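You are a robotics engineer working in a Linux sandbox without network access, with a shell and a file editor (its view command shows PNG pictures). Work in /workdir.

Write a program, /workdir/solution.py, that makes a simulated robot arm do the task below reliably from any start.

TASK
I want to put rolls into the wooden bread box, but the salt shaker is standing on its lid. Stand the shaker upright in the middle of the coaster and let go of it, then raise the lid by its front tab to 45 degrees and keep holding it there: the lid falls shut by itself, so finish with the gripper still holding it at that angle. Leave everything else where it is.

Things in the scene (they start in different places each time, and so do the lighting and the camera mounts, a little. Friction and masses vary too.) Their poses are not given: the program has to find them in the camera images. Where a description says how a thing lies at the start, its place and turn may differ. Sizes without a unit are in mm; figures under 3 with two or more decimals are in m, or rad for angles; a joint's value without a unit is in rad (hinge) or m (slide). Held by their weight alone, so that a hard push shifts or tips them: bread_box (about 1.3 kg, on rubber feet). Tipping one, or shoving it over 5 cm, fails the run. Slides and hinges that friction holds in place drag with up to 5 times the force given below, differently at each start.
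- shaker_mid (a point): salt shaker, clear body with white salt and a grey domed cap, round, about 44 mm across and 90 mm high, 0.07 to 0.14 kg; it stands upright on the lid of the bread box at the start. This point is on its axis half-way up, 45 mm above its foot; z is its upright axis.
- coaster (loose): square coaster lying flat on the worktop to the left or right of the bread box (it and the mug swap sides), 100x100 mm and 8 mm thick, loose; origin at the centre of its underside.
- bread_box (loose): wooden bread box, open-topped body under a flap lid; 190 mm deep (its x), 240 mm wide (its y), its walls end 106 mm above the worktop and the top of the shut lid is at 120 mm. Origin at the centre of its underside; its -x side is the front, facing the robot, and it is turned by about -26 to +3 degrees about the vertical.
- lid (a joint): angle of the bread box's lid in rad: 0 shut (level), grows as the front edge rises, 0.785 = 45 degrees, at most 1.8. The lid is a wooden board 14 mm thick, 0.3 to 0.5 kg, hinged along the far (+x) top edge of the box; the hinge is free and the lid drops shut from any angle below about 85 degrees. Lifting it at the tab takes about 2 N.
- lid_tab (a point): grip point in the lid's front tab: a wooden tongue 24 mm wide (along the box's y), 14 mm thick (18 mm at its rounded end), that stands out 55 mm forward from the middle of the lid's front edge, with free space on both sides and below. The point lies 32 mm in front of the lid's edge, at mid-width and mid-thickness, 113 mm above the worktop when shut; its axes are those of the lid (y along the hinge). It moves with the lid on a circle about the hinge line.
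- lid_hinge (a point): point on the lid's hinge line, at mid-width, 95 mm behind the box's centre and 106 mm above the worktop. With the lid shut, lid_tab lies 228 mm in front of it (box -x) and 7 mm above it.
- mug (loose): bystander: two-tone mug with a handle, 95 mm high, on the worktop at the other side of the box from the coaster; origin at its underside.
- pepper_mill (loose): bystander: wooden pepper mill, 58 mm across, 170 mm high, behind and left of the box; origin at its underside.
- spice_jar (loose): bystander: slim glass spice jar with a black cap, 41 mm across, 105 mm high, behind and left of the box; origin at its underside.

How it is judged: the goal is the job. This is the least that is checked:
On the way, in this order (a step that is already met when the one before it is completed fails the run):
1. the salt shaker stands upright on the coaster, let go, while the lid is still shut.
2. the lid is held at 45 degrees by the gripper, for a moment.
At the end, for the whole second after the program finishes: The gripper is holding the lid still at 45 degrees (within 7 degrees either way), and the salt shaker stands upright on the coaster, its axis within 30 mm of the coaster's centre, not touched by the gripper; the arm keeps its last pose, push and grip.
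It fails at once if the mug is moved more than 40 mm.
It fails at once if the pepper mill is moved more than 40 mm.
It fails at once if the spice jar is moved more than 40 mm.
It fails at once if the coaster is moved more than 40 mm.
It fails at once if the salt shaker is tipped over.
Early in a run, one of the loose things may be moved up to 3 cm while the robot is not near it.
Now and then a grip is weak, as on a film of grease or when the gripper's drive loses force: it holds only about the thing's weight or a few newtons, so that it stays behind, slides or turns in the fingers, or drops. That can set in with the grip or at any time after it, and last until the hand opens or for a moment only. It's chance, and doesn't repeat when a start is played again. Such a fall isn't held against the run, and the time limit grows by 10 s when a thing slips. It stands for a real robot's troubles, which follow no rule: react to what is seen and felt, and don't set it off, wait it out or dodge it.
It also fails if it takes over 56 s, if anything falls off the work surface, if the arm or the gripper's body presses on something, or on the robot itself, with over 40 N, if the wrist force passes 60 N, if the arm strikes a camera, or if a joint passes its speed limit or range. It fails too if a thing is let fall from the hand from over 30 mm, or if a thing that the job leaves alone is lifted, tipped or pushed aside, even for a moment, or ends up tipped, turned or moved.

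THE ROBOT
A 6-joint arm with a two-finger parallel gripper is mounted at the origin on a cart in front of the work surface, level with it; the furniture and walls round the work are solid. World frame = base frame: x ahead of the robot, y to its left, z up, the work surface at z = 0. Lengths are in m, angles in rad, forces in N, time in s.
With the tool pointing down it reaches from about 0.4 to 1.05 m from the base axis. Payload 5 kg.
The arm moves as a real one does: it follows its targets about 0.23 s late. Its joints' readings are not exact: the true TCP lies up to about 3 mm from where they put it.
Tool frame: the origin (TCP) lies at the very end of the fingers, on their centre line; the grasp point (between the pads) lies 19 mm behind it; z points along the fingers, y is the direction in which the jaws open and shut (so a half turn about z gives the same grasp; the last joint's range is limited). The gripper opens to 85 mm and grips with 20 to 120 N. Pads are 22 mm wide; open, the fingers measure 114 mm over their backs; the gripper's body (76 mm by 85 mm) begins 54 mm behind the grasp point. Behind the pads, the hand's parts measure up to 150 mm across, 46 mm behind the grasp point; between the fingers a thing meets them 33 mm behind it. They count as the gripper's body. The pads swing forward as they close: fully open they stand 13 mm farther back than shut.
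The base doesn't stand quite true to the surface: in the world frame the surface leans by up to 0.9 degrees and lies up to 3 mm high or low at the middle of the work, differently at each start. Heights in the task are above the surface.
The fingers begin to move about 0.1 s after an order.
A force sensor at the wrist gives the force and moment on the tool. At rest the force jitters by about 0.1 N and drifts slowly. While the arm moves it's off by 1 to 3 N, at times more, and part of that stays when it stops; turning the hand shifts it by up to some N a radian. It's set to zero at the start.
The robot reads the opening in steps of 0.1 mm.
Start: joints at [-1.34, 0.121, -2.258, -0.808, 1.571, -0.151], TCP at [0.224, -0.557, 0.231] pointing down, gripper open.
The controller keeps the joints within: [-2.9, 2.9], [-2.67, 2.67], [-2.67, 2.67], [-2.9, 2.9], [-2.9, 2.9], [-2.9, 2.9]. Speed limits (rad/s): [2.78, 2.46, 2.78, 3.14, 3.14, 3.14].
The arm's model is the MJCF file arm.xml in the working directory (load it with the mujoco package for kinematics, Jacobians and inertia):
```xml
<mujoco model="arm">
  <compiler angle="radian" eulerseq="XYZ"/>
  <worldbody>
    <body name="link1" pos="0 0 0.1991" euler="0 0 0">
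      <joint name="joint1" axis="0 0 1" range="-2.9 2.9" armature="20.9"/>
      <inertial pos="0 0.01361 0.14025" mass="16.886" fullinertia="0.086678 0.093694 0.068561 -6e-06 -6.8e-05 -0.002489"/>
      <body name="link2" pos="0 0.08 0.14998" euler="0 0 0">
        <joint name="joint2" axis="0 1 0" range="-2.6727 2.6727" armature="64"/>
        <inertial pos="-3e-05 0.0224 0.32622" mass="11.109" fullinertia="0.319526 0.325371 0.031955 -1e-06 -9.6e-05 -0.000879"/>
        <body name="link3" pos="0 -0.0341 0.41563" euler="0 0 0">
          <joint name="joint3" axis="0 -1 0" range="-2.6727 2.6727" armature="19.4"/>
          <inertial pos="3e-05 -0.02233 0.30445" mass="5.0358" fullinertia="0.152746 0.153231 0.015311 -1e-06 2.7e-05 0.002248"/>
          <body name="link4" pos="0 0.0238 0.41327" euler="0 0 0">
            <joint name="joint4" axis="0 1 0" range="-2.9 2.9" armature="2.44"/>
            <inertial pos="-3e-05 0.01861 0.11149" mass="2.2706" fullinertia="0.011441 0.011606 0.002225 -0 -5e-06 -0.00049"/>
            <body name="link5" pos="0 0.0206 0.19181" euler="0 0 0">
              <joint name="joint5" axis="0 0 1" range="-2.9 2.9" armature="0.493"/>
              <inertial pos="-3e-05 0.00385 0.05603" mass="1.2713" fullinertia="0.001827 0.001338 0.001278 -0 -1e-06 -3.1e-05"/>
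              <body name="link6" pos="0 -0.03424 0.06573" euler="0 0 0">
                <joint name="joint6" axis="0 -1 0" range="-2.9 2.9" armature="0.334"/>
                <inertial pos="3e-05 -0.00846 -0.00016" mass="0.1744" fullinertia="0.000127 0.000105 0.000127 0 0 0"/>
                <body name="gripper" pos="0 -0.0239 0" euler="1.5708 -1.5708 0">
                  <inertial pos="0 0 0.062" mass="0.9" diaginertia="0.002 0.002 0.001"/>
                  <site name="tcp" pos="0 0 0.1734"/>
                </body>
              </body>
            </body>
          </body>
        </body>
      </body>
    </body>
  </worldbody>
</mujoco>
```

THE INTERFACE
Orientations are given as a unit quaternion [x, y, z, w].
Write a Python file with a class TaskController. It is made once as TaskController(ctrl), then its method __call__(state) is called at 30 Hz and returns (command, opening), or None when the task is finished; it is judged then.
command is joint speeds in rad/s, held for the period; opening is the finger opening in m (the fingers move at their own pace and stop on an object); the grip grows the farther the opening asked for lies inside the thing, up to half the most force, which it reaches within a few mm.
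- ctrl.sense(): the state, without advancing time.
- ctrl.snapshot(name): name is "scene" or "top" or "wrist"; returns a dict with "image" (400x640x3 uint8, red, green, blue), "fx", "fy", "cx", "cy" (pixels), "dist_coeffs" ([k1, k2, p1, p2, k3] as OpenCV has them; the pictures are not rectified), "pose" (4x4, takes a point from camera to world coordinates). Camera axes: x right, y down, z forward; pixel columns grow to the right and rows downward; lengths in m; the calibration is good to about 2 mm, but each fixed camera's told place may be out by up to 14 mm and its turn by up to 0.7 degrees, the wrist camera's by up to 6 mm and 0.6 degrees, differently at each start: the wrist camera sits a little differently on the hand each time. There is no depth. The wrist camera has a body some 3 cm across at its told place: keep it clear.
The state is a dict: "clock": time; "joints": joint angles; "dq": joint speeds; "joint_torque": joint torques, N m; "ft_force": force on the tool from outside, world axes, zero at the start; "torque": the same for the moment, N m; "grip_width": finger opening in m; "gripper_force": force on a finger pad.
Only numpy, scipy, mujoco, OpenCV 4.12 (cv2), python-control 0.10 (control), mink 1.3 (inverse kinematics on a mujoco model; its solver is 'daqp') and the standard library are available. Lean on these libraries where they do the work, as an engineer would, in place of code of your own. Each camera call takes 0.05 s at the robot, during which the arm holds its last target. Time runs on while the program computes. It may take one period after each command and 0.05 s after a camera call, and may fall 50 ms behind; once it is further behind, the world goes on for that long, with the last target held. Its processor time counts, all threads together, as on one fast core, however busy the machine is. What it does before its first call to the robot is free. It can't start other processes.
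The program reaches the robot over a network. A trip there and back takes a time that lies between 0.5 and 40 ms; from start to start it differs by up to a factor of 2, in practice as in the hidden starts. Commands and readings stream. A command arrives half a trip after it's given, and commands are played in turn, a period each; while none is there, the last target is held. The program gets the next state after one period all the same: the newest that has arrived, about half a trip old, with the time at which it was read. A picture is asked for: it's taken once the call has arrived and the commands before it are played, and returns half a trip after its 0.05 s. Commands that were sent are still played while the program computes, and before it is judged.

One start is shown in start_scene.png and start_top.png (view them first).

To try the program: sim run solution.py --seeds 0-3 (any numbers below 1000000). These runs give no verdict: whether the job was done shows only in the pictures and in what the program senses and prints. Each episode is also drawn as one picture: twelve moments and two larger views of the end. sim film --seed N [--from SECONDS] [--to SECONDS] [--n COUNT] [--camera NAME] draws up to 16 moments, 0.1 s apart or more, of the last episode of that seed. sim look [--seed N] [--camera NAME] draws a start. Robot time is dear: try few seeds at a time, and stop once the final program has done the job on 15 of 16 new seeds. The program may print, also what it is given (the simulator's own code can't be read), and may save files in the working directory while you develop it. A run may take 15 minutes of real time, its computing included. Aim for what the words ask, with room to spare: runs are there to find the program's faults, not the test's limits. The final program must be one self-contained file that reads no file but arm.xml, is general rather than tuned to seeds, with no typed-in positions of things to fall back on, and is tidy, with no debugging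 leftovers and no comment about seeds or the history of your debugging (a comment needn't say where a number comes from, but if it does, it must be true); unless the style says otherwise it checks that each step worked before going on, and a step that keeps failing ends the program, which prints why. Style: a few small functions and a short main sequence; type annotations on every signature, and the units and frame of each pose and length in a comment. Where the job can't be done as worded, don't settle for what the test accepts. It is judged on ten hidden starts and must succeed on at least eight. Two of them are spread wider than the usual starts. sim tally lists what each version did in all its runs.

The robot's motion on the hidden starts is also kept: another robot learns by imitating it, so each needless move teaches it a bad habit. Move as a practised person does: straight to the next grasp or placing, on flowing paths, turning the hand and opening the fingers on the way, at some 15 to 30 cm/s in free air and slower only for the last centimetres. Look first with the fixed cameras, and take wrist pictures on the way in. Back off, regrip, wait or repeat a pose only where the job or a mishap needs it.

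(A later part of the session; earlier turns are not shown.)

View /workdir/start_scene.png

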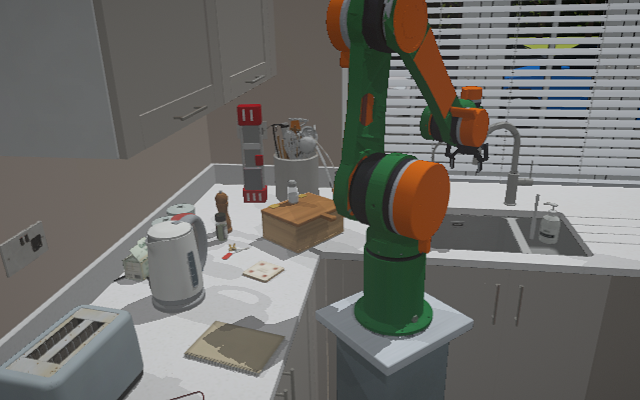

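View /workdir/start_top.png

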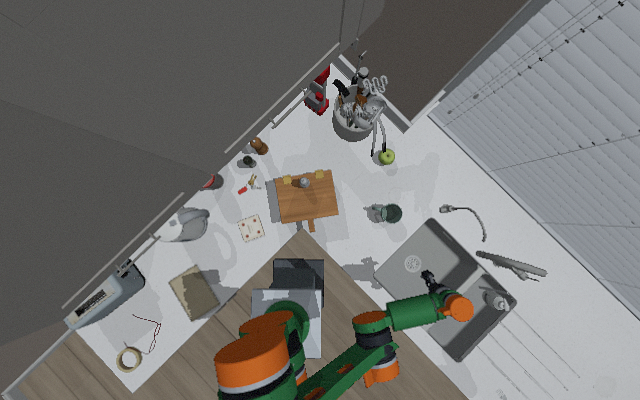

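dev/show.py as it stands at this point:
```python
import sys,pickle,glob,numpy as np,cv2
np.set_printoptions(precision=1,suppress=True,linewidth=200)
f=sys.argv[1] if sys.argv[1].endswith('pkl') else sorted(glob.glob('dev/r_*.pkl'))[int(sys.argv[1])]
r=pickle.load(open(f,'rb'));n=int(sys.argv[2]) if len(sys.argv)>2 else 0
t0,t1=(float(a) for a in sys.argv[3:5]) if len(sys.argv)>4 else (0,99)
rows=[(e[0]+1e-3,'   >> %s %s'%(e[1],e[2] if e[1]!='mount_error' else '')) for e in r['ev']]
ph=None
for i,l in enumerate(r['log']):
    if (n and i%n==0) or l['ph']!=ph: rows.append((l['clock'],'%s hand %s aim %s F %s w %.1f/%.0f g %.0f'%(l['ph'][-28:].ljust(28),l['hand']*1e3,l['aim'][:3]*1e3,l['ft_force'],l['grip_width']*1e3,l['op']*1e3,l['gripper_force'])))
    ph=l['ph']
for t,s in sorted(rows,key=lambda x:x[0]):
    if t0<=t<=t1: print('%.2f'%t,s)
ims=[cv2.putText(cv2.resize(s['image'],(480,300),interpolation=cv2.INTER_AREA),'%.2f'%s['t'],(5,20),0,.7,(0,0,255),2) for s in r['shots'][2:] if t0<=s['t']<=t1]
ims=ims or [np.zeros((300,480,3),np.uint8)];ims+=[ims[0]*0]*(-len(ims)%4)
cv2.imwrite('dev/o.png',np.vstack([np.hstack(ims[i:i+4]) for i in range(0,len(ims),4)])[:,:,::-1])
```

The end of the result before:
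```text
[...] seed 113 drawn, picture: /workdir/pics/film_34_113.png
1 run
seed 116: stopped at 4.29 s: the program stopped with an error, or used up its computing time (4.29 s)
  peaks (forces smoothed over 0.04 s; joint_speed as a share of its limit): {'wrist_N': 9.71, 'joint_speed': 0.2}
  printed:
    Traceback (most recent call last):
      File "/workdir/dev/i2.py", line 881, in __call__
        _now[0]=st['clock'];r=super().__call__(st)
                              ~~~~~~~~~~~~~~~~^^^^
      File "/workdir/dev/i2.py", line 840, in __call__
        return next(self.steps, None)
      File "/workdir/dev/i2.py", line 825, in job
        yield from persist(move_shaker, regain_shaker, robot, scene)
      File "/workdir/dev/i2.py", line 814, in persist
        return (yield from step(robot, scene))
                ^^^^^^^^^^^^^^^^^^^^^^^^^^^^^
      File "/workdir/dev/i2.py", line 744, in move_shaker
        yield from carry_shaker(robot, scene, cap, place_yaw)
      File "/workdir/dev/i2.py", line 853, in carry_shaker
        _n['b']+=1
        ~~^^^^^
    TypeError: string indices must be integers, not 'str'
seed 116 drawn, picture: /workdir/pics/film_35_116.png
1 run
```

```bash
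cd /workdir; sed -i 's/_n\b/_cnt/g' dev/inj1.py dev/inj2.py; cat solution.py dev/inj1.py dev/logger.py > dev/i1.py; cat solution.py dev/inj2.py dev/logger.py > dev/i2.py; sim run dev/i1.py --seeds 113;  sim run dev/i2.py --seeds 116
```

```text
seed 113: stopped at 8.20 s: the force at the wrist passed 60 N (8.2 s)
  peaks (forces smoothed over 0.04 s; joint_speed as a share of its limit): {'wrist_N': 61.23, 'joint_speed': 0.2}
  printed:
    5.6 s, move_shaker: the shaker did not come up with the hand.
    8.2 s, move_shaker: the shaker did not come up with the hand.
    dev/r_218054202.pkl {'t': 8.2, 'creep': 20, 'Ftd': 2, 'g': 6, 'off': [166.6, -302.7], 'sag': [9.0, 11.5], 'edge': [], 'Fsw': 0, 'gend': 67, 'q3': -2.405}
seed 113 drawn, picture: /workdir/pics/film_36_113.png
1 run
seed 116: ran (19.7 s)
  peaks (forces smoothed over 0.04 s; joint_speed as a share of its limit): {'wrist_N': 16.95, 'joint_speed': 0.55}
  printed:
    13.4 s, raise_lid: the grip slipped off.
    dev/r_218107257.pkl {'t': 18.4, 'creep': 0, 'Ftd': 15, 'g': 0, 'off': [6.9, -6.7], 'sag': [-0.2, 29.9, 29.9], 'edge': [0.0, 0.8, 0.8], 'Fsw': 10, 'gend': 59, 'q3': -2.643}
seed 116 drawn, picture: /workdir/pics/film_37_116.png
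1 run
```

```bash
cd /workdir; python dev/show.py dev/r_218054202.pkl 2 4.5 9 | cut -c1-170; cp dev/o.png dev/o2.png;  python dev/show.py dev/r_218107257.pkl 3 4.2 15.5 | cut -c1-170
```

View /workdir/dev/o2.png

View /workdir/dev/o.png

```text
4.53 move_shaker/pick_shaker/grip hand [ 613.4 -123.2  168.4 -594.5   -3. ] aim [ 612.5 -122.9  166.2] F [-1.4 -0.8  0.8] w 38.2/23 g 1
4.59 move_shaker/pick_shaker/grip hand [ 613.8 -123.4  168.9 -594.5   -4.8] aim [ 612.5 -122.9  166.2] F [-2.  -0.6  7.7] w 33.8/23 g 59
4.62    >> find_shaker [ 613.6 -122.4  121.2]
4.62 ve_shaker/pick_shaker/follow hand [ 613.8 -123.4  168.9 -594.5   -5. ] aim [ 612.5 -122.9  166.7] F [-2.  -0.1  7.2] w 33.8/23 g 59
4.71 ve_shaker/pick_shaker/follow hand [ 613.9 -123.4  168.9 -594.5   -4.9] aim [ 612.5 -122.9  168. ] F [-2.4  0.2 11.7] w 33.8/23 g 59
4.78 ve_shaker/pick_shaker/follow hand [ 613.9 -123.4  169.  -594.5   -5.3] aim [ 612.5 -122.9  172.6] F [-1.7  0.  13.7] w 33.8/23 g 59
4.84 ve_shaker/pick_shaker/follow hand [ 613.8 -123.4  168.9 -594.4   -4.8] aim [ 612.5 -122.9  178.6] F [0.  0.5 9.3] w 35.0/23 g 31
4.91 ve_shaker/pick_shaker/follow hand [ 613.  -123.1  168.9 -594.5   -1.9] aim [ 612.5 -122.9  184.5] F [ 0.3 -0.3  5.7] w 35.2/23 g 26
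4.97 ve_shaker/pick_shaker/follow hand [ 611.9 -122.7  170.1 -594.5    1.9] aim [ 612.5 -122.9  189.1] F [ 1.2 -1.  -0.1] w 33.6/23 g 61
5.04 ve_shaker/pick_shaker/follow hand [ 611.  -122.4  173.2 -594.4    4.6] aim [ 612.5 -122.9  190.9] F [-0.9  0.2 -1.6] w 33.5/23 g 59
5.11 haker/pick_shaker/touch_down hand [ 611.2 -122.5  178.6 -594.5    3.3] aim [ 611.2 -122.5  177.6] F [-1.4  0.4 -0.9] w 33.5/36 g 59
5.11    >> shaker_sag 9.0
5.22 haker/pick_shaker/touch_down hand [ 613.5 -123.3  189.3 -594.4   -5.4] aim [ 611.2 -122.5  175.6] F [-0.3  0.6  0.5] w 33.5/36 g 59
5.29 haker/pick_shaker/touch_down hand [ 614.6 -123.7  191.7 -594.4  -10. ] aim [ 611.2 -122.5  173.6] F [-0.8  0.2  0.1] w 35.7/36 g 12
5.36 haker/pick_shaker/touch_down hand [ 615.1 -123.8  189.6 -594.4  -11.1] aim [ 611.2 -122.5  171.6] F [-0.8  0.1  0.1] w 36.0/36 g 8
5.42 haker/pick_shaker/touch_down hand [ 614.1 -123.5  183.5 -594.4   -5.8] aim [ 611.2 -122.5  169.6] F [-0.1  0.2  0.1] w 36.0/36 g 8
5.49 haker/pick_shaker/touch_down hand [ 612.3 -122.8  176.5 -594.4    2. ] aim [ 611.2 -122.5  167.6] F [-0.5  0.  -1.1] w 36.0/36 g 8
5.56 haker/pick_shaker/touch_down hand [ 610.9 -122.3  171.1 -594.5    7.1] aim [ 611.2 -122.5  165.6] F [-0.8  0.4 -1.7] w 36.0/36 g 8
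5.59 ersist/regain_shaker/release hand [ 610.6 -122.2  169.5 -594.4    7.9] aim [ 610.6 -122.2  169.5] F [-0.8  1.8  9.6] w 36.0/85 g 10
5.62 ersist/regain_shaker/release hand [ 611.1 -122.3  169.  -594.5    6.4] aim [ 610.6 -122.2  169.5] F [-2.9  2.  27.3] w 36.0/85 g 12
5.69 ersist/regain_shaker/release hand [ 612.  -122.7  169.  -594.5    2.6] aim [ 610.6 -122.2  169.5] F [-5.4 -0.6 27.4] w 36.0/85 g 12
5.76 ersist/regain_shaker/release hand [ 611.3 -122.4  168.  -594.4    5.7] aim [ 610.6 -122.2  169.5] F [-0.8  0.4 -1. ] w 44.4/85 g 0
5.83 ersist/regain_shaker/release hand [ 610.9 -122.1  167.6 -594.5    7.8] aim [ 610.6 -122.2  169.5] F [-0.2  0.3  0.2] w 54.2/85 g 0
5.89 ersist/regain_shaker/release hand [ 610.8 -122.   168.  -594.4    8.1] aim [ 610.6 -122.2  169.5] F [-0.5  0.3  0.3] w 63.9/85 g 0
5.96 persist/regain_shaker/run    hand [ 610.8 -122.   168.7 -594.5    7.7] aim [ 610.6 -122.2  169.5] F [-0.5  0.   0.2] w 73.2/85 g 0
6.03 persist/regain_shaker/run    hand [ 610.9 -121.9  169.3 -594.5    7. ] aim [ 610.6 -122.2  169.5] F [-0.3  0.5  0.3] w 82.0/85 g 0
6.09 persist/regain_shaker/run    hand [ 611.  -121.9  169.8 -594.5    6.6] aim [ 610.6 -122.2  169.5] F [-0.   0.   0.3] w 85.0/85 g 0
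6.16 persist/regain_shaker/run    hand [ 611.  -122.   169.9 -594.3    6.6] aim [ 610.6 -122.2  169.5] F [-0.4  0.1  0.1] w 85.0/85 g 0
6.19    >> find_shaker [ 610.8 -120.9  121.2]
6.19    >> fit_box [ 593.2 -212.3    0.9  216.4]
6.19    >> find_coaster None
6.19    >> find_shaker [ 611.1 -121.   120.9]
6.19 /pick_shaker/approach/follow hand [ 610.9 -122.   169.9 -594.3    6.7] aim [ 610.6 -122.2  169.4] F [-0.6  0.1 -0. ] w 85.0/85 g 0
6.33 /pick_shaker/approach/follow hand [ 610.8 -122.2  169.9 -594.4    7. ] aim [ 610.6 -122.2  169.3] F [-0.3  0.1 -0.1] w 85.0/85 g 0
6.39 /pick_shaker/approach/follow hand [ 610.8 -122.2  169.8 -594.5    7.1] aim [ 610.6 -122.   169. ] F [-0.6  0.2  0.2] w 85.0/85 g 0
6.46 /pick_shaker/approach/follow hand [ 610.6 -122.2  169.6 -594.5    7.9] aim [ 610.5 -121.7  168.4] F [-0.4  0.2  0.2] w 85.0/85 g 0
6.53 /pick_shaker/approach/follow hand [ 610.2 -122.   169.1 -594.5   10.1] aim [ 610.5 -121.4  167.8] F [-0.7  0.4 -0.3] w 85.0/85 g 0
6.59 /pick_shaker/approach/follow hand [ 610.  -121.8  168.6 -594.5   13.3] aim [ 610.5 -121.1  167.2] F [-0.5 -0.1 -0.4] w 85.0/85 g 0
6.66 /pick_shaker/approach/follow hand [ 610.2 -121.6  168.4 -594.5   16.8] aim [ 610.5 -120.8  166.6] F [-0.8 -0.1 -0.1] w 85.0/85 g 0
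6.72 /pick_shaker/approach/follow hand [ 610.6 -121.6  168.3 -594.5   20.6] aim [ 610.4 -120.6  166.2] F [-0.6  0.6  0.1] w 85.0/85 g 0
6.79 /pick_shaker/approach/follow hand [ 610.9 -121.4  168.1 -594.5   24.8] aim [ 610.4 -120.5  165.9] F [0.1 0.4 0.2] w 85.0/85 g 0
6.86 move_shaker/pick_shaker/grip hand [ 611.1 -121.3  167.9 -594.5   29. ] aim [ 610.4 -120.5  165.9] F [-0.3  0.5  0. ] w 85.0/23 g 0
6.92 move_shaker/pick_shaker/grip hand [ 611.2 -121.1  167.6 -594.5   32.6] aim [ 610.4 -120.5  165.9] F [-0.5  0.5 -0.3] w 85.0/23 g 0
6.99 move_shaker/pick_shaker/grip hand [ 611.2 -121.   167.4 -594.5   35. ] aim [ 610.4 -120.5  165.9] F [-0.4  0.1  0. ] w 81.6/23 g 0
7.06 move_shaker/pick_shaker/grip hand [ 611.1 -120.9  167.1 -594.5   36.8] aim [ 610.4 -120.5  165.9] F [-0.6  0.1  0.1] w 72.7/23 g 0
7.12 move_shaker/pick_shaker/grip hand [ 610.9 -120.8  166.9 -594.5   38. ] aim [ 610.4 -120.5  165.9] F [-0.4  0.1  0.2] w 63.4/23 g 0
7.19 move_shaker/pick_shaker/grip hand [ 610.8 -120.7  166.8 -594.5   38.7] aim [ 610.4 -120.5  165.9] F [-0.3 -0.1  0.1] w 53.7/23 g 0
7.26 move_shaker/pick_shaker/grip hand [ 610.8 -120.7  166.7 -594.5   39.1] aim [ 610.4 -120.5  165.9] F [-0.3  0.3  0.2] w 43.5/23 g 0
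7.33 move_shaker/pick_shaker/grip hand [ 611.1 -120.7  167.  -594.5   38.7] aim [ 610.4 -120.5  165.9] F [ 0.   1.1 15.5] w 34.5/23 g 58
7.39    >> find_shaker [ 612.4 -120.4  120.9]
7.39 ve_shaker/pick_shaker/follow hand [ 611.4 -120.8  167.2 -594.5   38.3] aim [ 610.4 -120.5  166.4] F [-1.9  0.1  4.7] w 34.3/23 g 59
7.51 ve_shaker/pick_shaker/follow hand [ 611.5 -120.8  167.3 -594.5   38.1] aim [ 610.4 -120.5  169.6] F [-1.5 -0.1 16.7] w 34.3/23 g 58
7.58 ve_shaker/pick_shaker/follow hand [ 611.5 -120.8  167.3 -594.5   38.3] aim [ 610.4 -120.5  174.7] F [-0.4  0.3  5.3] w 35.9/23 g 19
7.64 ve_shaker/pick_shaker/follow hand [ 610.9 -120.6  167.  -594.5   41. ] aim [ 610.4 -120.5  180.5] F [0.3 0.2 1.9] w 36.9/23 g 7
7.71 ve_shaker/pick_shaker/follow hand [ 610.  -120.3  167.6 -594.5   44.4] aim [ 610.4 -120.5  185.6] F [-0.3 -0.2 -0. ] w 36.9/23 g 4
7.78 ve_shaker/pick_shaker/follow hand [ 609.6 -120.1  170.6 -594.5   45.8] aim [ 610.4 -120.5  188.8] F [-0.2  0.5 -0.3] w 36.3/23 g 2
7.84 ve_shaker/pick_shaker/follow hand [ 610.  -120.3  175.9 -594.5   43.9] aim [ 610.4 -120.5  189.2] F [-0.2  0.4  0.4] w 34.6/23 g 5
7.88 haker/pick_shaker/touch_down hand [ 610.5 -120.5  179.1 -594.5   42. ] aim [ 610.5 -120.5  178.1] F [-1.1 -0.3  0.7] w 33.7/23 g 6
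7.88    >> find_shaker [ 617.8 -125.4  133.6]
7.88    >> shaker_sag 11.5
7.97 haker/pick_shaker/touch_down hand [ 611.8 -120.9  187.2 -594.5   36. ] aim [ 610.5 -120.5  177.1] F [-0.7  0.1 -1.2] w 31.3/23 g 31
8.03 haker/pick_shaker/touch_down hand [ 612.5 -121.2  190.4 -594.5   32.5] aim [ 610.5 -120.5  175.1] F [0.  0.2 0.8] w 30.4/23 g 61
8.10 haker/pick_shaker/touch_down hand [ 613.2 -121.4  190.  -594.5   30.3] aim [ 610.5 -120.5  173.1] F [-0.7  0.2  0.1] w 30.4/23 g 61
8.17 ersist/regain_shaker/release hand [ 613.6 -121.5  186.3 -594.5   31.2] aim [ 613.6 -121.5  186.3] F [-2.1  6.3 44.7] w 30.4/85 g 67
4.21 ve_shaker/pick_shaker/follow hand [ 466.6 -223.6  174.5 -594.5    4.8] aim [ 468.  -224.7  189.3] F [-0.7 -0.6 -0.8] w 34.3/23 g 59
4.24    >> find_shaker [ 466.7 -222.3  130.3]
4.24    >> shaker_sag -0.2
4.24 ve_shaker/carry_shaker/_blip hand [ 467.2 -224.   177.9 -594.5    2.3] aim [ 468.  -224.3  189.3] F [-0.6 -0.2 -1. ] w 34.3/23 g 59
4.36 ve_shaker/carry_shaker/_blip hand [ 469.6 -225.7  189.1 -594.5   -8.8] aim [ 468.2 -221.3  189.3] F [0.3 0.  0.1] w 34.3/23 g 59
4.46 ve_shaker/carry_shaker/_blip hand [ 469.8 -225.8  192.  -594.1  -10. ] aim [ 468.9 -211.7  189.3] F [-0.   0.2  0.5] w 42.5/23 g 0
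4.56 ve_shaker/carry_shaker/_blip hand [ 469.6 -223.1  190.8 -589.9   -5.3] aim [ 470.  -196.8  189.3] F [ 0.3 -0.2 -0.1] w 47.0/23 g 0
4.66 ve_shaker/carry_shaker/_blip hand [ 469.6 -215.1  188.8 -576.8   -0.2] aim [ 471.3 -177.3  189.3] F [-0.8 -1.8  4. ] w 33.8/23 g 6
4.76 ve_shaker/carry_shaker/_blip hand [ 470.5 -202.9  189.1 -554.9   -0.7] aim [ 473.  -154.1  189.3] F [-0.5 -3.1  8.9] w 31.3/23 g 58
4.86 ve_shaker/carry_shaker/_blip hand [ 471.6 -185.7  189.3 -524.8   -0.5] aim [ 474.8 -128.   189.3] F [ 0.8 -1.6  4.6] w 31.2/23 g 58
4.96 ve_shaker/carry_shaker/_blip hand [ 473.1 -164.6  189.3 -487.1   -0.3] aim [476.8 -99.8 189.3] F [0.2 0.3 3.4] w 31.2/23 g 58
5.06 ve_shaker/carry_shaker/_blip hand [ 475.  -140.5  189.4 -445.3   -0.4] aim [478.9 -70.3 189.3] F [ 0.6 -1.1  2.2] w 31.2/23 g 58
5.16 ve_shaker/carry_shaker/_blip hand [ 477.1 -113.9  189.5 -398.8   -0.6] aim [481.  -40.4 189.3] F [ 1.1 -0.4 -0.9] w 31.2/23 g 59
5.26 ve_shaker/carry_shaker/_blip hand [ 479.1  -85.5  189.4 -349.3   -0.3] aim [483.  -10.9 188.8] F [ 1.2 -1.3 -1.7] w 31.2/23 g 59
5.33    >> find_coaster (array([485.5, 121.4,   7.6]), np.float64(0.9925))
5.33    >> find_shaker None
5.33    >> find_shaker [489.1 -67.1 129.8]
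5.33    >> shaker_sag 29.9
5.41 ve_shaker/carry_shaker/_blip hand [ 482.2  -41.9  189.2 -273.    -0.1] aim [484.8  17.7 186.3] F [-0.5  1.2 -0.4] w 31.2/23 g 59
5.51 ve_shaker/carry_shaker/_blip hand [ 483.8  -17.3  189.  -229.5   -1.1] aim [485.5  45.1 184.9] F [-0.7  0.5  0.2] w 31.2/23 g 59
5.61 ve_shaker/carry_shaker/_blip hand [ 484.5    6.1  187.5 -189.6   -0.7] aim [485.6  70.1 183. ] F [-1.3  0.2  0.2] w 31.2/23 g 59
5.71 ve_shaker/carry_shaker/_blip hand [ 484.3   31.2  185.  -147.5    1.7] aim [485.5  91.3 178.5] F [ 0.7  2.  -0.4] w 31.2/23 g 59
5.81 ve_shaker/carry_shaker/_blip hand [ 484.9   55.8  183.1 -106.3    1.1] aim [485.7 107.4 169.4] F [-1.   0.7 -1.4] w 31.2/23 g 59
5.91 ve_shaker/carry_shaker/_blip hand [485.7  78.  180.4 -69.4  -1.9] aim [486.3 117.4 155.3] F [-0.9  0.6 -0.5] w 31.2/23 g 59
6.01 ve_shaker/carry_shaker/_blip hand [486.6  96.  174.2 -39.2  -5.4] aim [486.6 121.1 140.7] F [-0.5 -0.4  0.2] w 31.2/23 g 59
6.08    >> find_coaster (array([485.2, 118.5,   6.4]), np.float64(1.0009))
6.08    >> find_shaker None
6.08    >> find_shaker [495.  106.6 107.8]
6.08    >> shaker_sag 29.9
6.16 ve_shaker/carry_shaker/_blip hand [486.7 113.1 156.1 -10.6  -3.4] aim [486.6 120.9 126.8] F [-0.3  0.3  0.5] w 31.2/23 g 59
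6.26 ve_shaker/carry_shaker/_blip hand [485.6 117.8 142.2  -2.5   3.3] aim [486.6 120.1 114.5] F [-0.1  1.6 -1.4] w 31.2/23 g 59
6.36 ve_shaker/carry_shaker/_blip hand [486.6 119.7 132.    0.7   1.3] aim [486.6 119.  104.2] F [-0.8  0.7 -0.4] w 31.2/23 g 59
6.46 ve_shaker/carry_shaker/_blip hand [487.5 120.  121.7   1.3  -1.2] aim [486.6 118.   96.6] F [-0.7  0.  -0.1] w 31.2/23 g 59
6.56 ve_shaker/carry_shaker/_blip hand [486.9 119.9 110.5   1.6   0.7] aim [486.7 117.3  92.4] F [-1.5  1.  -0.8] w 31.2/23 g 59
6.66 ve_shaker/carry_shaker/_blip hand [485.8 119.3 100.7   2.4   3.9] aim [486.7 117.3  91.3] F [-0.3  0.4 -0.6] w 31.2/34 g 59
6.76 ve_shaker/carry_shaker/_blip hand [485.1 118.6  94.3   2.    6. ] aim [486.7 117.3  90.1] F [ 0.5  0.9 -0.8] w 31.2/34 g 59
6.86 ve_shaker/carry_shaker/_blip hand [485.5 118.   92.3   1.2   3.5] aim [486.7 117.3  88.9] F [ 0.   0.1 -0.7] w 33.8/34 g 6
6.96 ve_shaker/carry_shaker/_blip hand [486.6 117.7  92.4   0.7  -1.2] aim [486.7 117.3  87.7] F [-0.5  0.3 -0.5] w 33.8/34 g 6
7.06 ve_shaker/carry_shaker/_blip hand [487.2 117.5  91.9   0.4  -3.7] aim [486.7 117.3  86.5] F [-0.   0.5 -0.5] w 33.8/34 g 6
7.16 ve_shaker/carry_shaker/_blip hand [487.5 117.4  90.3   0.2  -3.5] aim [486.7 117.3  85.3] F [-0.4  0.7 -0.4] w 33.8/34 g 6
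7.26 ve_shaker/carry_shaker/_blip hand [487.3 117.4  88.2   0.1  -2.1] aim [486.7 117.3  84.1] F [-0.4  0.5 -0.6] w 33.8/34 g 6
7.36 ve_shaker/carry_shaker/_blip hand [487.  117.3  86.4   0.   -1. ] aim [486.7 117.3  82.9] F [-0.4  0.4 -1. ] w 33.8/34 g 6
7.46 ve_shaker/carry_shaker/_blip hand [487.  117.3  85.1   0.   -0.8] aim [486.7 117.3  81.7] F [-0.2  0.1 -0.6] w 33.8/34 g 6
7.56 ve_shaker/carry_shaker/_blip hand [487.1 117.3  84.    0.   -1.2] aim [486.7 117.3  80.5] F [-0.1  0.4 -0.4] w 33.8/34 g 6
7.66 ve_shaker/carry_shaker/_blip hand [487.2 117.3  82.9   0.   -1.4] aim [486.7 117.3  79.3] F [-0.1  0.5 -0.4] w 33.8/34 g 6
7.76 ve_shaker/carry_shaker/_blip hand [487.2 117.3  81.7   0.   -1.4] aim [486.7 117.3  78.1] F [-0.8  0.8 -0.1] w 33.8/34 g 6
7.86 ve_shaker/carry_shaker/_blip hand [487.2 117.3  80.4  -0.   -1.2] aim [486.7 117.3  76.9] F [-0.3  0.6 -0.3] w 33.8/34 g 6
7.96 ve_shaker/carry_shaker/_blip hand [487.1 117.3  79.1  -0.   -1.1] aim [486.7 117.3  75.7] F [-0.5  0.3 -0.6] w 33.8/34 g 6
8.06 ve_shaker/carry_shaker/_blip hand [487.2 117.3  77.9  -0.   -1.1] aim [486.7 117.3  74.5] F [-0.1  0.5  0.6] w 33.8/34 g 6
8.09 _shaker/leave_shaker/release hand [487.3 117.3  77.6  -0.   -1.5] aim [487.3 117.3  77.6] F [ 0.2 -0.4  6.8] w 33.8/62 g 7
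8.16 _shaker/leave_shaker/release hand [487.8 117.3  77.3  -0.   -3.1] aim [487.3 117.3  77.6] F [ 0.5 -1.1 13.8] w 33.8/62 g 7
8.26 _shaker/leave_shaker/release hand [487.7 117.3  76.7  -0.1  -2.1] aim [487.3 117.3  77.6] F [-0.4  0.2 -0.4] w 42.1/62 g 0
8.32 e_shaker/leave_shaker/follow hand [487.6 117.3  76.6  -0.1  -1.3] aim [487.3 117.3  78.1] F [-0.2  0.3  0.1] w 51.9/62 g 0
8.36 e_shaker/leave_shaker/follow hand [487.6 117.3  76.8  -0.1  -1.4] aim [487.3 117.3  79.5] F [-0.3  0.4 -0.2] w 56.8/62 g 0
8.46 e_shaker/leave_shaker/follow hand [487.9 117.3  77.6  -0.1  -2.3] aim [487.3 117.3  88. ] F [ 0.   0.7 -0.1] w 62.0/62 g 0
8.56 e_shaker/leave_shaker/follow hand [487.7 117.3  79.2  -0.1  -0.2] aim [487.3 117.3 101.1] F [-0.2  0.5 -0.3] w 62.0/62 g 0
8.66 e_shaker/leave_shaker/follow hand [487.1 117.3  84.2  -0.1   3.3] aim [487.3 117.3 116.4] F [-0.3 -0.  -0.3] w 62.0/62 g 0
8.69    >> find_coaster (array([483.9, 117.3,   7.2]), np.float64(1.0114))
8.69    >> find_shaker [490.8 110.6   7.2]
8.69 st/raise_lid/approach/follow hand [486.9 117.3  87.1  -0.1   3.8] aim [487.2 117.  121.5] F [-0.8  0.8 -0.1] w 62.0/62 g 0
8.81 st/raise_lid/approach/follow hand [487.8 117.3 101.7  -0.1   0.1] aim [486.3 114.2 131.2] F [-0.7 -0.8  1.1] w 62.0/62 g 0
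8.91 st/raise_lid/approach/follow hand [489.2 117.1 115.2   0.1  -5.9] aim [483.3 105.5 143.1] F [-0.1  0.1 -0.3] w 62.0/62 g 0
9.01 st/raise_lid/approach/follow hand [488.1 114.5 126.5   0.   -3.2] aim [478.8  91.8 149.5] F [-0.3  1.7  0.7] w 62.0/62 g 0
9.11 st/raise_lid/approach/follow hand [486.2 107.9 138.   -1.9  -1.1] aim [472.8  73.9 150. ] F [-0.3  1.7  0.3] w 62.0/62 g 0
9.21 st/raise_lid/approach/follow hand [483.5  96.7 147.7  -5.9  -0.6] aim [465.6  52.5 150. ] F [0.5 1.2 0.7] w 62.0/62 g 0
9.31 st/raise_lid/approach/follow hand [478.7  81.2 152.2 -11.9   5.3] aim [457.5  28.2 150. ] F [-0.3  0.8  0.7] w 62.0/62 g 0
9.41 st/raise_lid/approach/follow hand [471.7  62.  152.5 -19.6  17.7] aim [448.7   1.9 150. ] F [1.7 1.9 1.2] w 62.0/62 g 0
9.51 st/raise_lid/approach/follow hand [463.5  39.6 151.6 -28.8  33.4] aim [439.5 -25.8 150. ] F [-1.4  1.   0.8] w 62.0/62 g 0
9.61 st/raise_lid/approach/follow hand [455.3  14.7 151.1 -39.   52.8] aim [430.  -54.1 150. ] F [-2.1 -0.2 -0.3] w 62.0/62 g 0
9.71 st/raise_lid/approach/follow hand [448.1 -12.1 152.1 -50.   70.7] aim [420.5 -82.4 150. ] F [-1.4  2.1 -0.3] w 62.0/62 g 0
9.81 st/raise_lid/approach/follow hand [440.6 -40.1 153.4 -61.4  86.9] aim [ 411.3 -110.   150. ] F [-0.2  0.4  0.1] w 62.0/62 g 0
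9.91 st/raise_lid/approach/follow hand [432.  -68.5 154.1 -73.  101.7] aim [ 402.6 -136.   150. ] F [ 0.4  1.7 -0.1] w 62.0/62 g 0
10.01 st/raise_lid/approach/follow hand [422.7 -96.2 154.2 -84.5 113.9] aim [ 394.6 -159.9  150. ] F [ 0.6  1.  -0.9] w 62.0/62 g 0
10.11 st/raise_lid/approach/follow hand [ 413.3 -122.7  154.   -95.4  122.9] aim [ 387.7 -180.9  150. ] F [ 0.1 -0.7  2.1] w 62.0/52 g 0
10.11    >> fit_box [ 509.7 -242.7    4.  -133.3]
10.26 st/raise_lid/approach/follow hand [ 400.1 -156.4  153.4 -110.7  131.1] aim [ 382.1 -198.9  150. ] F [-0.3  0.6  0.3] w 62.0/52 g 0
10.36 st/raise_lid/approach/follow hand [ 392.3 -172.8  152.2 -116.4  137.9] aim [ 378.  -213.1  148.2] F [ 0.6  0.2 -0.4] w 52.1/52 g 0
10.46 st/raise_lid/approach/follow hand [ 386.3 -188.9  151.7 -121.8  143.1] aim [ 375.6 -222.1  143.5] F [0.5 0.6 0.3] w 52.0/52 g 0
10.56 st/raise_lid/approach/follow hand [ 382.3 -203.9  150.9 -127.4  145.6] aim [ 374.9 -224.6  136.6] F [-0.2  0.3  0.4] w 52.0/52 g 0
10.59    >> fit_box [ 508.7 -240.2   -0.7 -133.4]
10.71 st/raise_lid/approach/follow hand [ 378.3 -218.4  144.5 -132.6  149.5] aim [ 374.8 -224.4  128. ] F [0.1 0.4 0.7] w 52.0/52 g 0
10.81 st/raise_lid/approach/follow hand [ 376.6 -221.6  137.7 -132.9  154.7] aim [ 374.6 -223.9  118.4] F [0.  0.5 0.1] w 52.0/52 g 0
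10.91 st/raise_lid/approach/follow hand [ 377.1 -223.7  131.9 -132.2  153.5] aim [ 374.3 -223.2  109. ] F [0.2 0.7 0.3] w 52.0/52 g 0
11.01 st/raise_lid/approach/follow hand [ 377.  -224.1  124.  -131.8  154.2] aim [ 374.  -222.6  101. ] F [0.4 0.3 0.9] w 52.0/52 g 0
11.11 st/raise_lid/approach/follow hand [ 376.1 -223.6  114.6 -131.7  157.6] aim [ 373.8 -222.2   95.5] F [0.7 0.9 0.6] w 52.0/52 g 0
11.21 persist/raise_lid/grip       hand [ 375.  -222.9  105.5 -131.6  162. ] aim [ 373.8 -222.1   93.6] F [ 0.6  1.  -0.2] w 52.0/12 g 0
11.31 persist/raise_lid/grip       hand [ 374.1 -222.2   98.3 -131.7  165.8] aim [ 373.8 -222.1   93.6] F [0.2 0.8 0. ] w 52.0/12 g 0
11.41 persist/raise_lid/grip       hand [ 373.6 -221.8   94.7 -132.4  167.2] aim [ 373.8 -222.1   93.6] F [-0.2 -0.  -0.5] w 38.8/12 g 0
11.51 persist/raise_lid/grip       hand [ 374.1 -222.2   94.7 -132.6  164.4] aim [ 373.8 -222.1   93.6] F [-0.2  5.2  2.1] w 23.8/12 g 7
11.61 st/raise_lid/swing_lid/_blip hand [ 374.3 -222.5   95.1 -132.5  162.6] aim [ 373.8 -222.1   93.7] F [-4.9  3.9 -1.9] w 23.1/12 g 59
11.61    >> front_edge 0.0
11.76 st/raise_lid/swing_lid/_blip hand [ 374.5 -222.7   95.4 -132.5  161.3] aim [ 373.7 -222.1   95.9] F [-4.3  3.5 -2.1] w 23.1/12 g 59
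11.86 st/raise_lid/swing_lid/_blip hand [ 374.  -222.2   95.  -133.   164. ] aim [ 373.5 -222.1  100.4] F [ 4.3 -1.2 -1.9] w 23.1/12 g 59
11.96 st/raise_lid/swing_lid/_blip hand [ 372.8 -221.4   94.8 -133.8  175.7] aim [ 373.5 -222.1  107.1] F [ 4.8 -2.6  1.4] w 23.1/12 g 60
12.06 st/raise_lid/swing_lid/_blip hand [ 372.2 -221.1   97.3 -134.2  193.5] aim [ 373.7 -222.1  115.5] F [ 5.3 -2.5 -0.1] w 23.1/12 g 60
12.16 st/raise_lid/swing_lid/_blip hand [ 372.1 -221.1  102.6 -134.3  217.5] aim [ 374.3 -222.2  125.4] F [-0.5  0.3 -0.4] w 23.1/12 g 59
12.26 st/raise_lid/swing_lid/_blip hand [ 372.1 -221.2  110.1 -134.3  248.9] aim [ 375.6 -222.4  136.6] F [-5.2  2.2  0.5] w 23.1/12 g 59
12.36 st/raise_lid/swing_lid/_blip hand [ 373.1 -221.5  119.4 -134.4  285.8] aim [ 377.5 -222.6  148.7] F [-5.   2.9  0.4] w 23.1/12 g 59
12.46 st/raise_lid/swing_lid/_blip hand [ 374.7 -222.   130.3 -134.3  328.7] aim [ 380.3 -223.   161.4] F [-6.7  3.7  0.7] w 23.1/12 g 59
12.56 st/raise_lid/swing_lid/_blip hand [ 376.9 -222.5  142.  -134.3  376.9] aim [ 383.9 -223.5  174.3] F [-5.5  3.7 -0.1] w 23.1/12 g 59
12.66 st/raise_lid/swing_lid/_blip hand [ 379.5 -223.   154.4 -134.4  429.5] aim [ 388.3 -224.1  187.2] F [-5.   3.6  0.5] w 23.1/12 g 59
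12.76 st/raise_lid/swing_lid/_blip hand [ 382.8 -223.5  167.3 -134.4  484.8] aim [ 393.4 -224.8  199.7] F [-5.4  5.6 -0.8] w 23.1/12 g 59
12.86 st/raise_lid/swing_lid/_blip hand [ 387.  -224.1  180.6 -134.4  541.1] aim [ 399.1 -225.5  211.6] F [-5.1  4.4 -0.8] w 23.1/12 g 59
12.96 st/raise_lid/swing_lid/_blip hand [ 391.7 -224.7  193.5 -134.3  598.5] aim [ 405.1 -226.3  222.5] F [-5.1  4.8 -0.3] w 23.1/12 g 59
13.06 st/raise_lid/swing_lid/_blip hand [ 396.9 -225.4  205.6 -134.2  655.6] aim [ 411.1 -227.1  232.4] F [-6.1  3.7  0. ] w 23.1/12 g 59
13.16 st/raise_lid/swing_lid/_blip hand [ 402.8 -226.3  217.  -134.4  710. ] aim [ 417.  -227.9  241. ] F [-0.4 -0.4  0.2] w 31.0/12 g 0
13.26 st/raise_lid/swing_lid/_blip hand [ 408.9 -227.3  227.5 -134.3  761.1] aim [ 422.4 -228.6  248.2] F [-0.5  0.  -0.6] w 32.0/12 g 0
13.36 st/raise_lid/swing_lid/_blip hand [ 414.7 -228.   236.7 -134.1  808.5] aim [ 426.9 -229.2  253.8] F [-0.8  0.7  0.1] w 23.7/12 g 0
13.43 persist/regain_lid/release   hand [ 418.3 -228.5  242.  -133.9  837. ] aim [ 418.3 -228.5  242. ] F [-0.9  0.9 -0.3] w 13.7/52 g 0
13.46 persist/regain_lid/release   hand [ 420.1 -228.7  244.4 -133.8  850.2] aim [ 418.3 -228.5  242. ] F [-0.   0.9 -0.5] w 12.1/52 g 0
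13.56 persist/regain_lid/release   hand [ 425.7 -230.5  248.3 -134.1  870.7] aim [ 418.3 -228.5  242. ] F [0.7 0.5 0.3] w 15.6/52 g 0
13.66 persist/regain_lid/release   hand [ 424.6 -230.7  244.1 -133.2  859.5] aim [ 418.3 -228.5  242. ] F [ 1.2 -1.1  0.3] w 30.3/52 g 0
13.72 persist/regain_lid/run       hand [ 418.4 -227.6  241.7 -133.7  856.1] aim [ 418.3 -228.5  242. ] F [-1.1  0.2 -1.4] w 40.3/52 g 0
13.76 persist/regain_lid/run       hand [ 416.  -226.4  241.6 -134.   853.9] aim [ 418.3 -228.5  242. ] F [-1.4  1.  -0.8] w 45.2/52 g 0
13.86 persist/regain_lid/run       hand [ 415.7 -226.7  244.6 -134.   840.7] aim [ 418.3 -228.5  242. ] F [-0.9  0.6  0.1] w 52.0/52 g 0
13.96 st/raise_lid/approach/follow hand [ 418.4 -228.5  245.7 -133.9  833.1] aim [ 418.2 -228.4  241.6] F [-0.1  0.6  0.4] w 52.0/52 g 0
14.06 st/raise_lid/approach/follow hand [ 419.  -228.9  243.7 -133.9  834.5] aim [ 415.7 -228.1  236.5] F [-0.8  0.7 -0.6] w 52.0/52 g 0
14.16 st/raise_lid/approach/follow hand [ 420.1 -229.7  241.2 -133.6  826.8] aim [ 410.9 -227.4  226.6] F [-0.3 -0.1 -0. ] w 52.0/52 g 0
14.26 st/raise_lid/approach/follow hand [ 419.6 -230.1  235.7 -133.3  797.6] aim [ 404.5 -226.5  213.5] F [-0.2  0.4 -1. ] w 52.0/52 g 0
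14.36 st/raise_lid/approach/follow hand [ 416.1 -229.7  227.4 -133.6  741.9] aim [ 397.3 -225.5  198.5] F [-0.1  0.  -0.2] w 52.0/52 g 0
14.43    >> fit_box [ 508.3 -239.4   -0.8 -125.9]
14.51 st/raise_lid/approach/follow hand [ 407.1 -228.2  211.1 -135.2  616.8] aim [ 389.9 -224.4  183.4] F [-1.  -0.2 -0.8] w 52.0/52 g 0
14.61 st/raise_lid/approach/follow hand [ 398.8 -225.9  200.4 -136.7  540.4] aim [ 383.  -223.5  169.4] F [-0.5  1.2 -0.6] w 52.0/52 g 0
14.71 st/raise_lid/approach/follow hand [ 395.7 -226.6  190.9 -136.4  452.7] aim [ 377.4 -222.8  156.4] F [0.8 0.  0.2] w 52.0/52 g 0
14.81 st/raise_lid/approach/follow hand [ 390.6 -226.8  178.7 -135.7  363.8] aim [ 373.9 -222.4  144.3] F [0.7 0.7 1.3] w 52.0/52 g 0
14.91 st/raise_lid/approach/follow hand [ 384.1 -225.9  165.1 -133.8  282.3] aim [ 373.2 -222.3  135.3] F [-1.1  0.2  1.1] w 52.0/52 g 0
14.94    >> fit_box [ 507.6 -239.4   -0.8 -129.4]
15.06 st/raise_lid/approach/follow hand [ 375.1 -223.1  145.2 -131.1  208.6] aim [ 373.1 -222.3  126.4] F [-0.8  0.5 -0.5] w 52.0/52 g 0
15.16 st/raise_lid/approach/follow hand [ 372.9 -222.2  136.1 -129.3  189.4] aim [ 373.  -222.2  117.1] F [-0.7  1.1  0.1] w 52.0/52 g 0
15.26 st/raise_lid/approach/follow hand [ 374.  -223.2  130.3 -128.   174.4] aim [ 372.8 -222.   108.1] F [ 0.  -0.   0.6] w 52.0/52 g 0
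15.36 st/raise_lid/approach/follow hand [ 374.5 -223.6  123.  -127.6  167.3] aim [ 372.7 -221.9  100.6] F [0.6 0.2 0.2] w 52.0/52 g 0
15.46 st/raise_lid/approach/follow hand [ 374.1 -223.2  114.2 -127.9  166.5] aim [ 372.6 -221.8   95.4] F [-0.2  0.7  0.7] w 52.0/52 g 0
```

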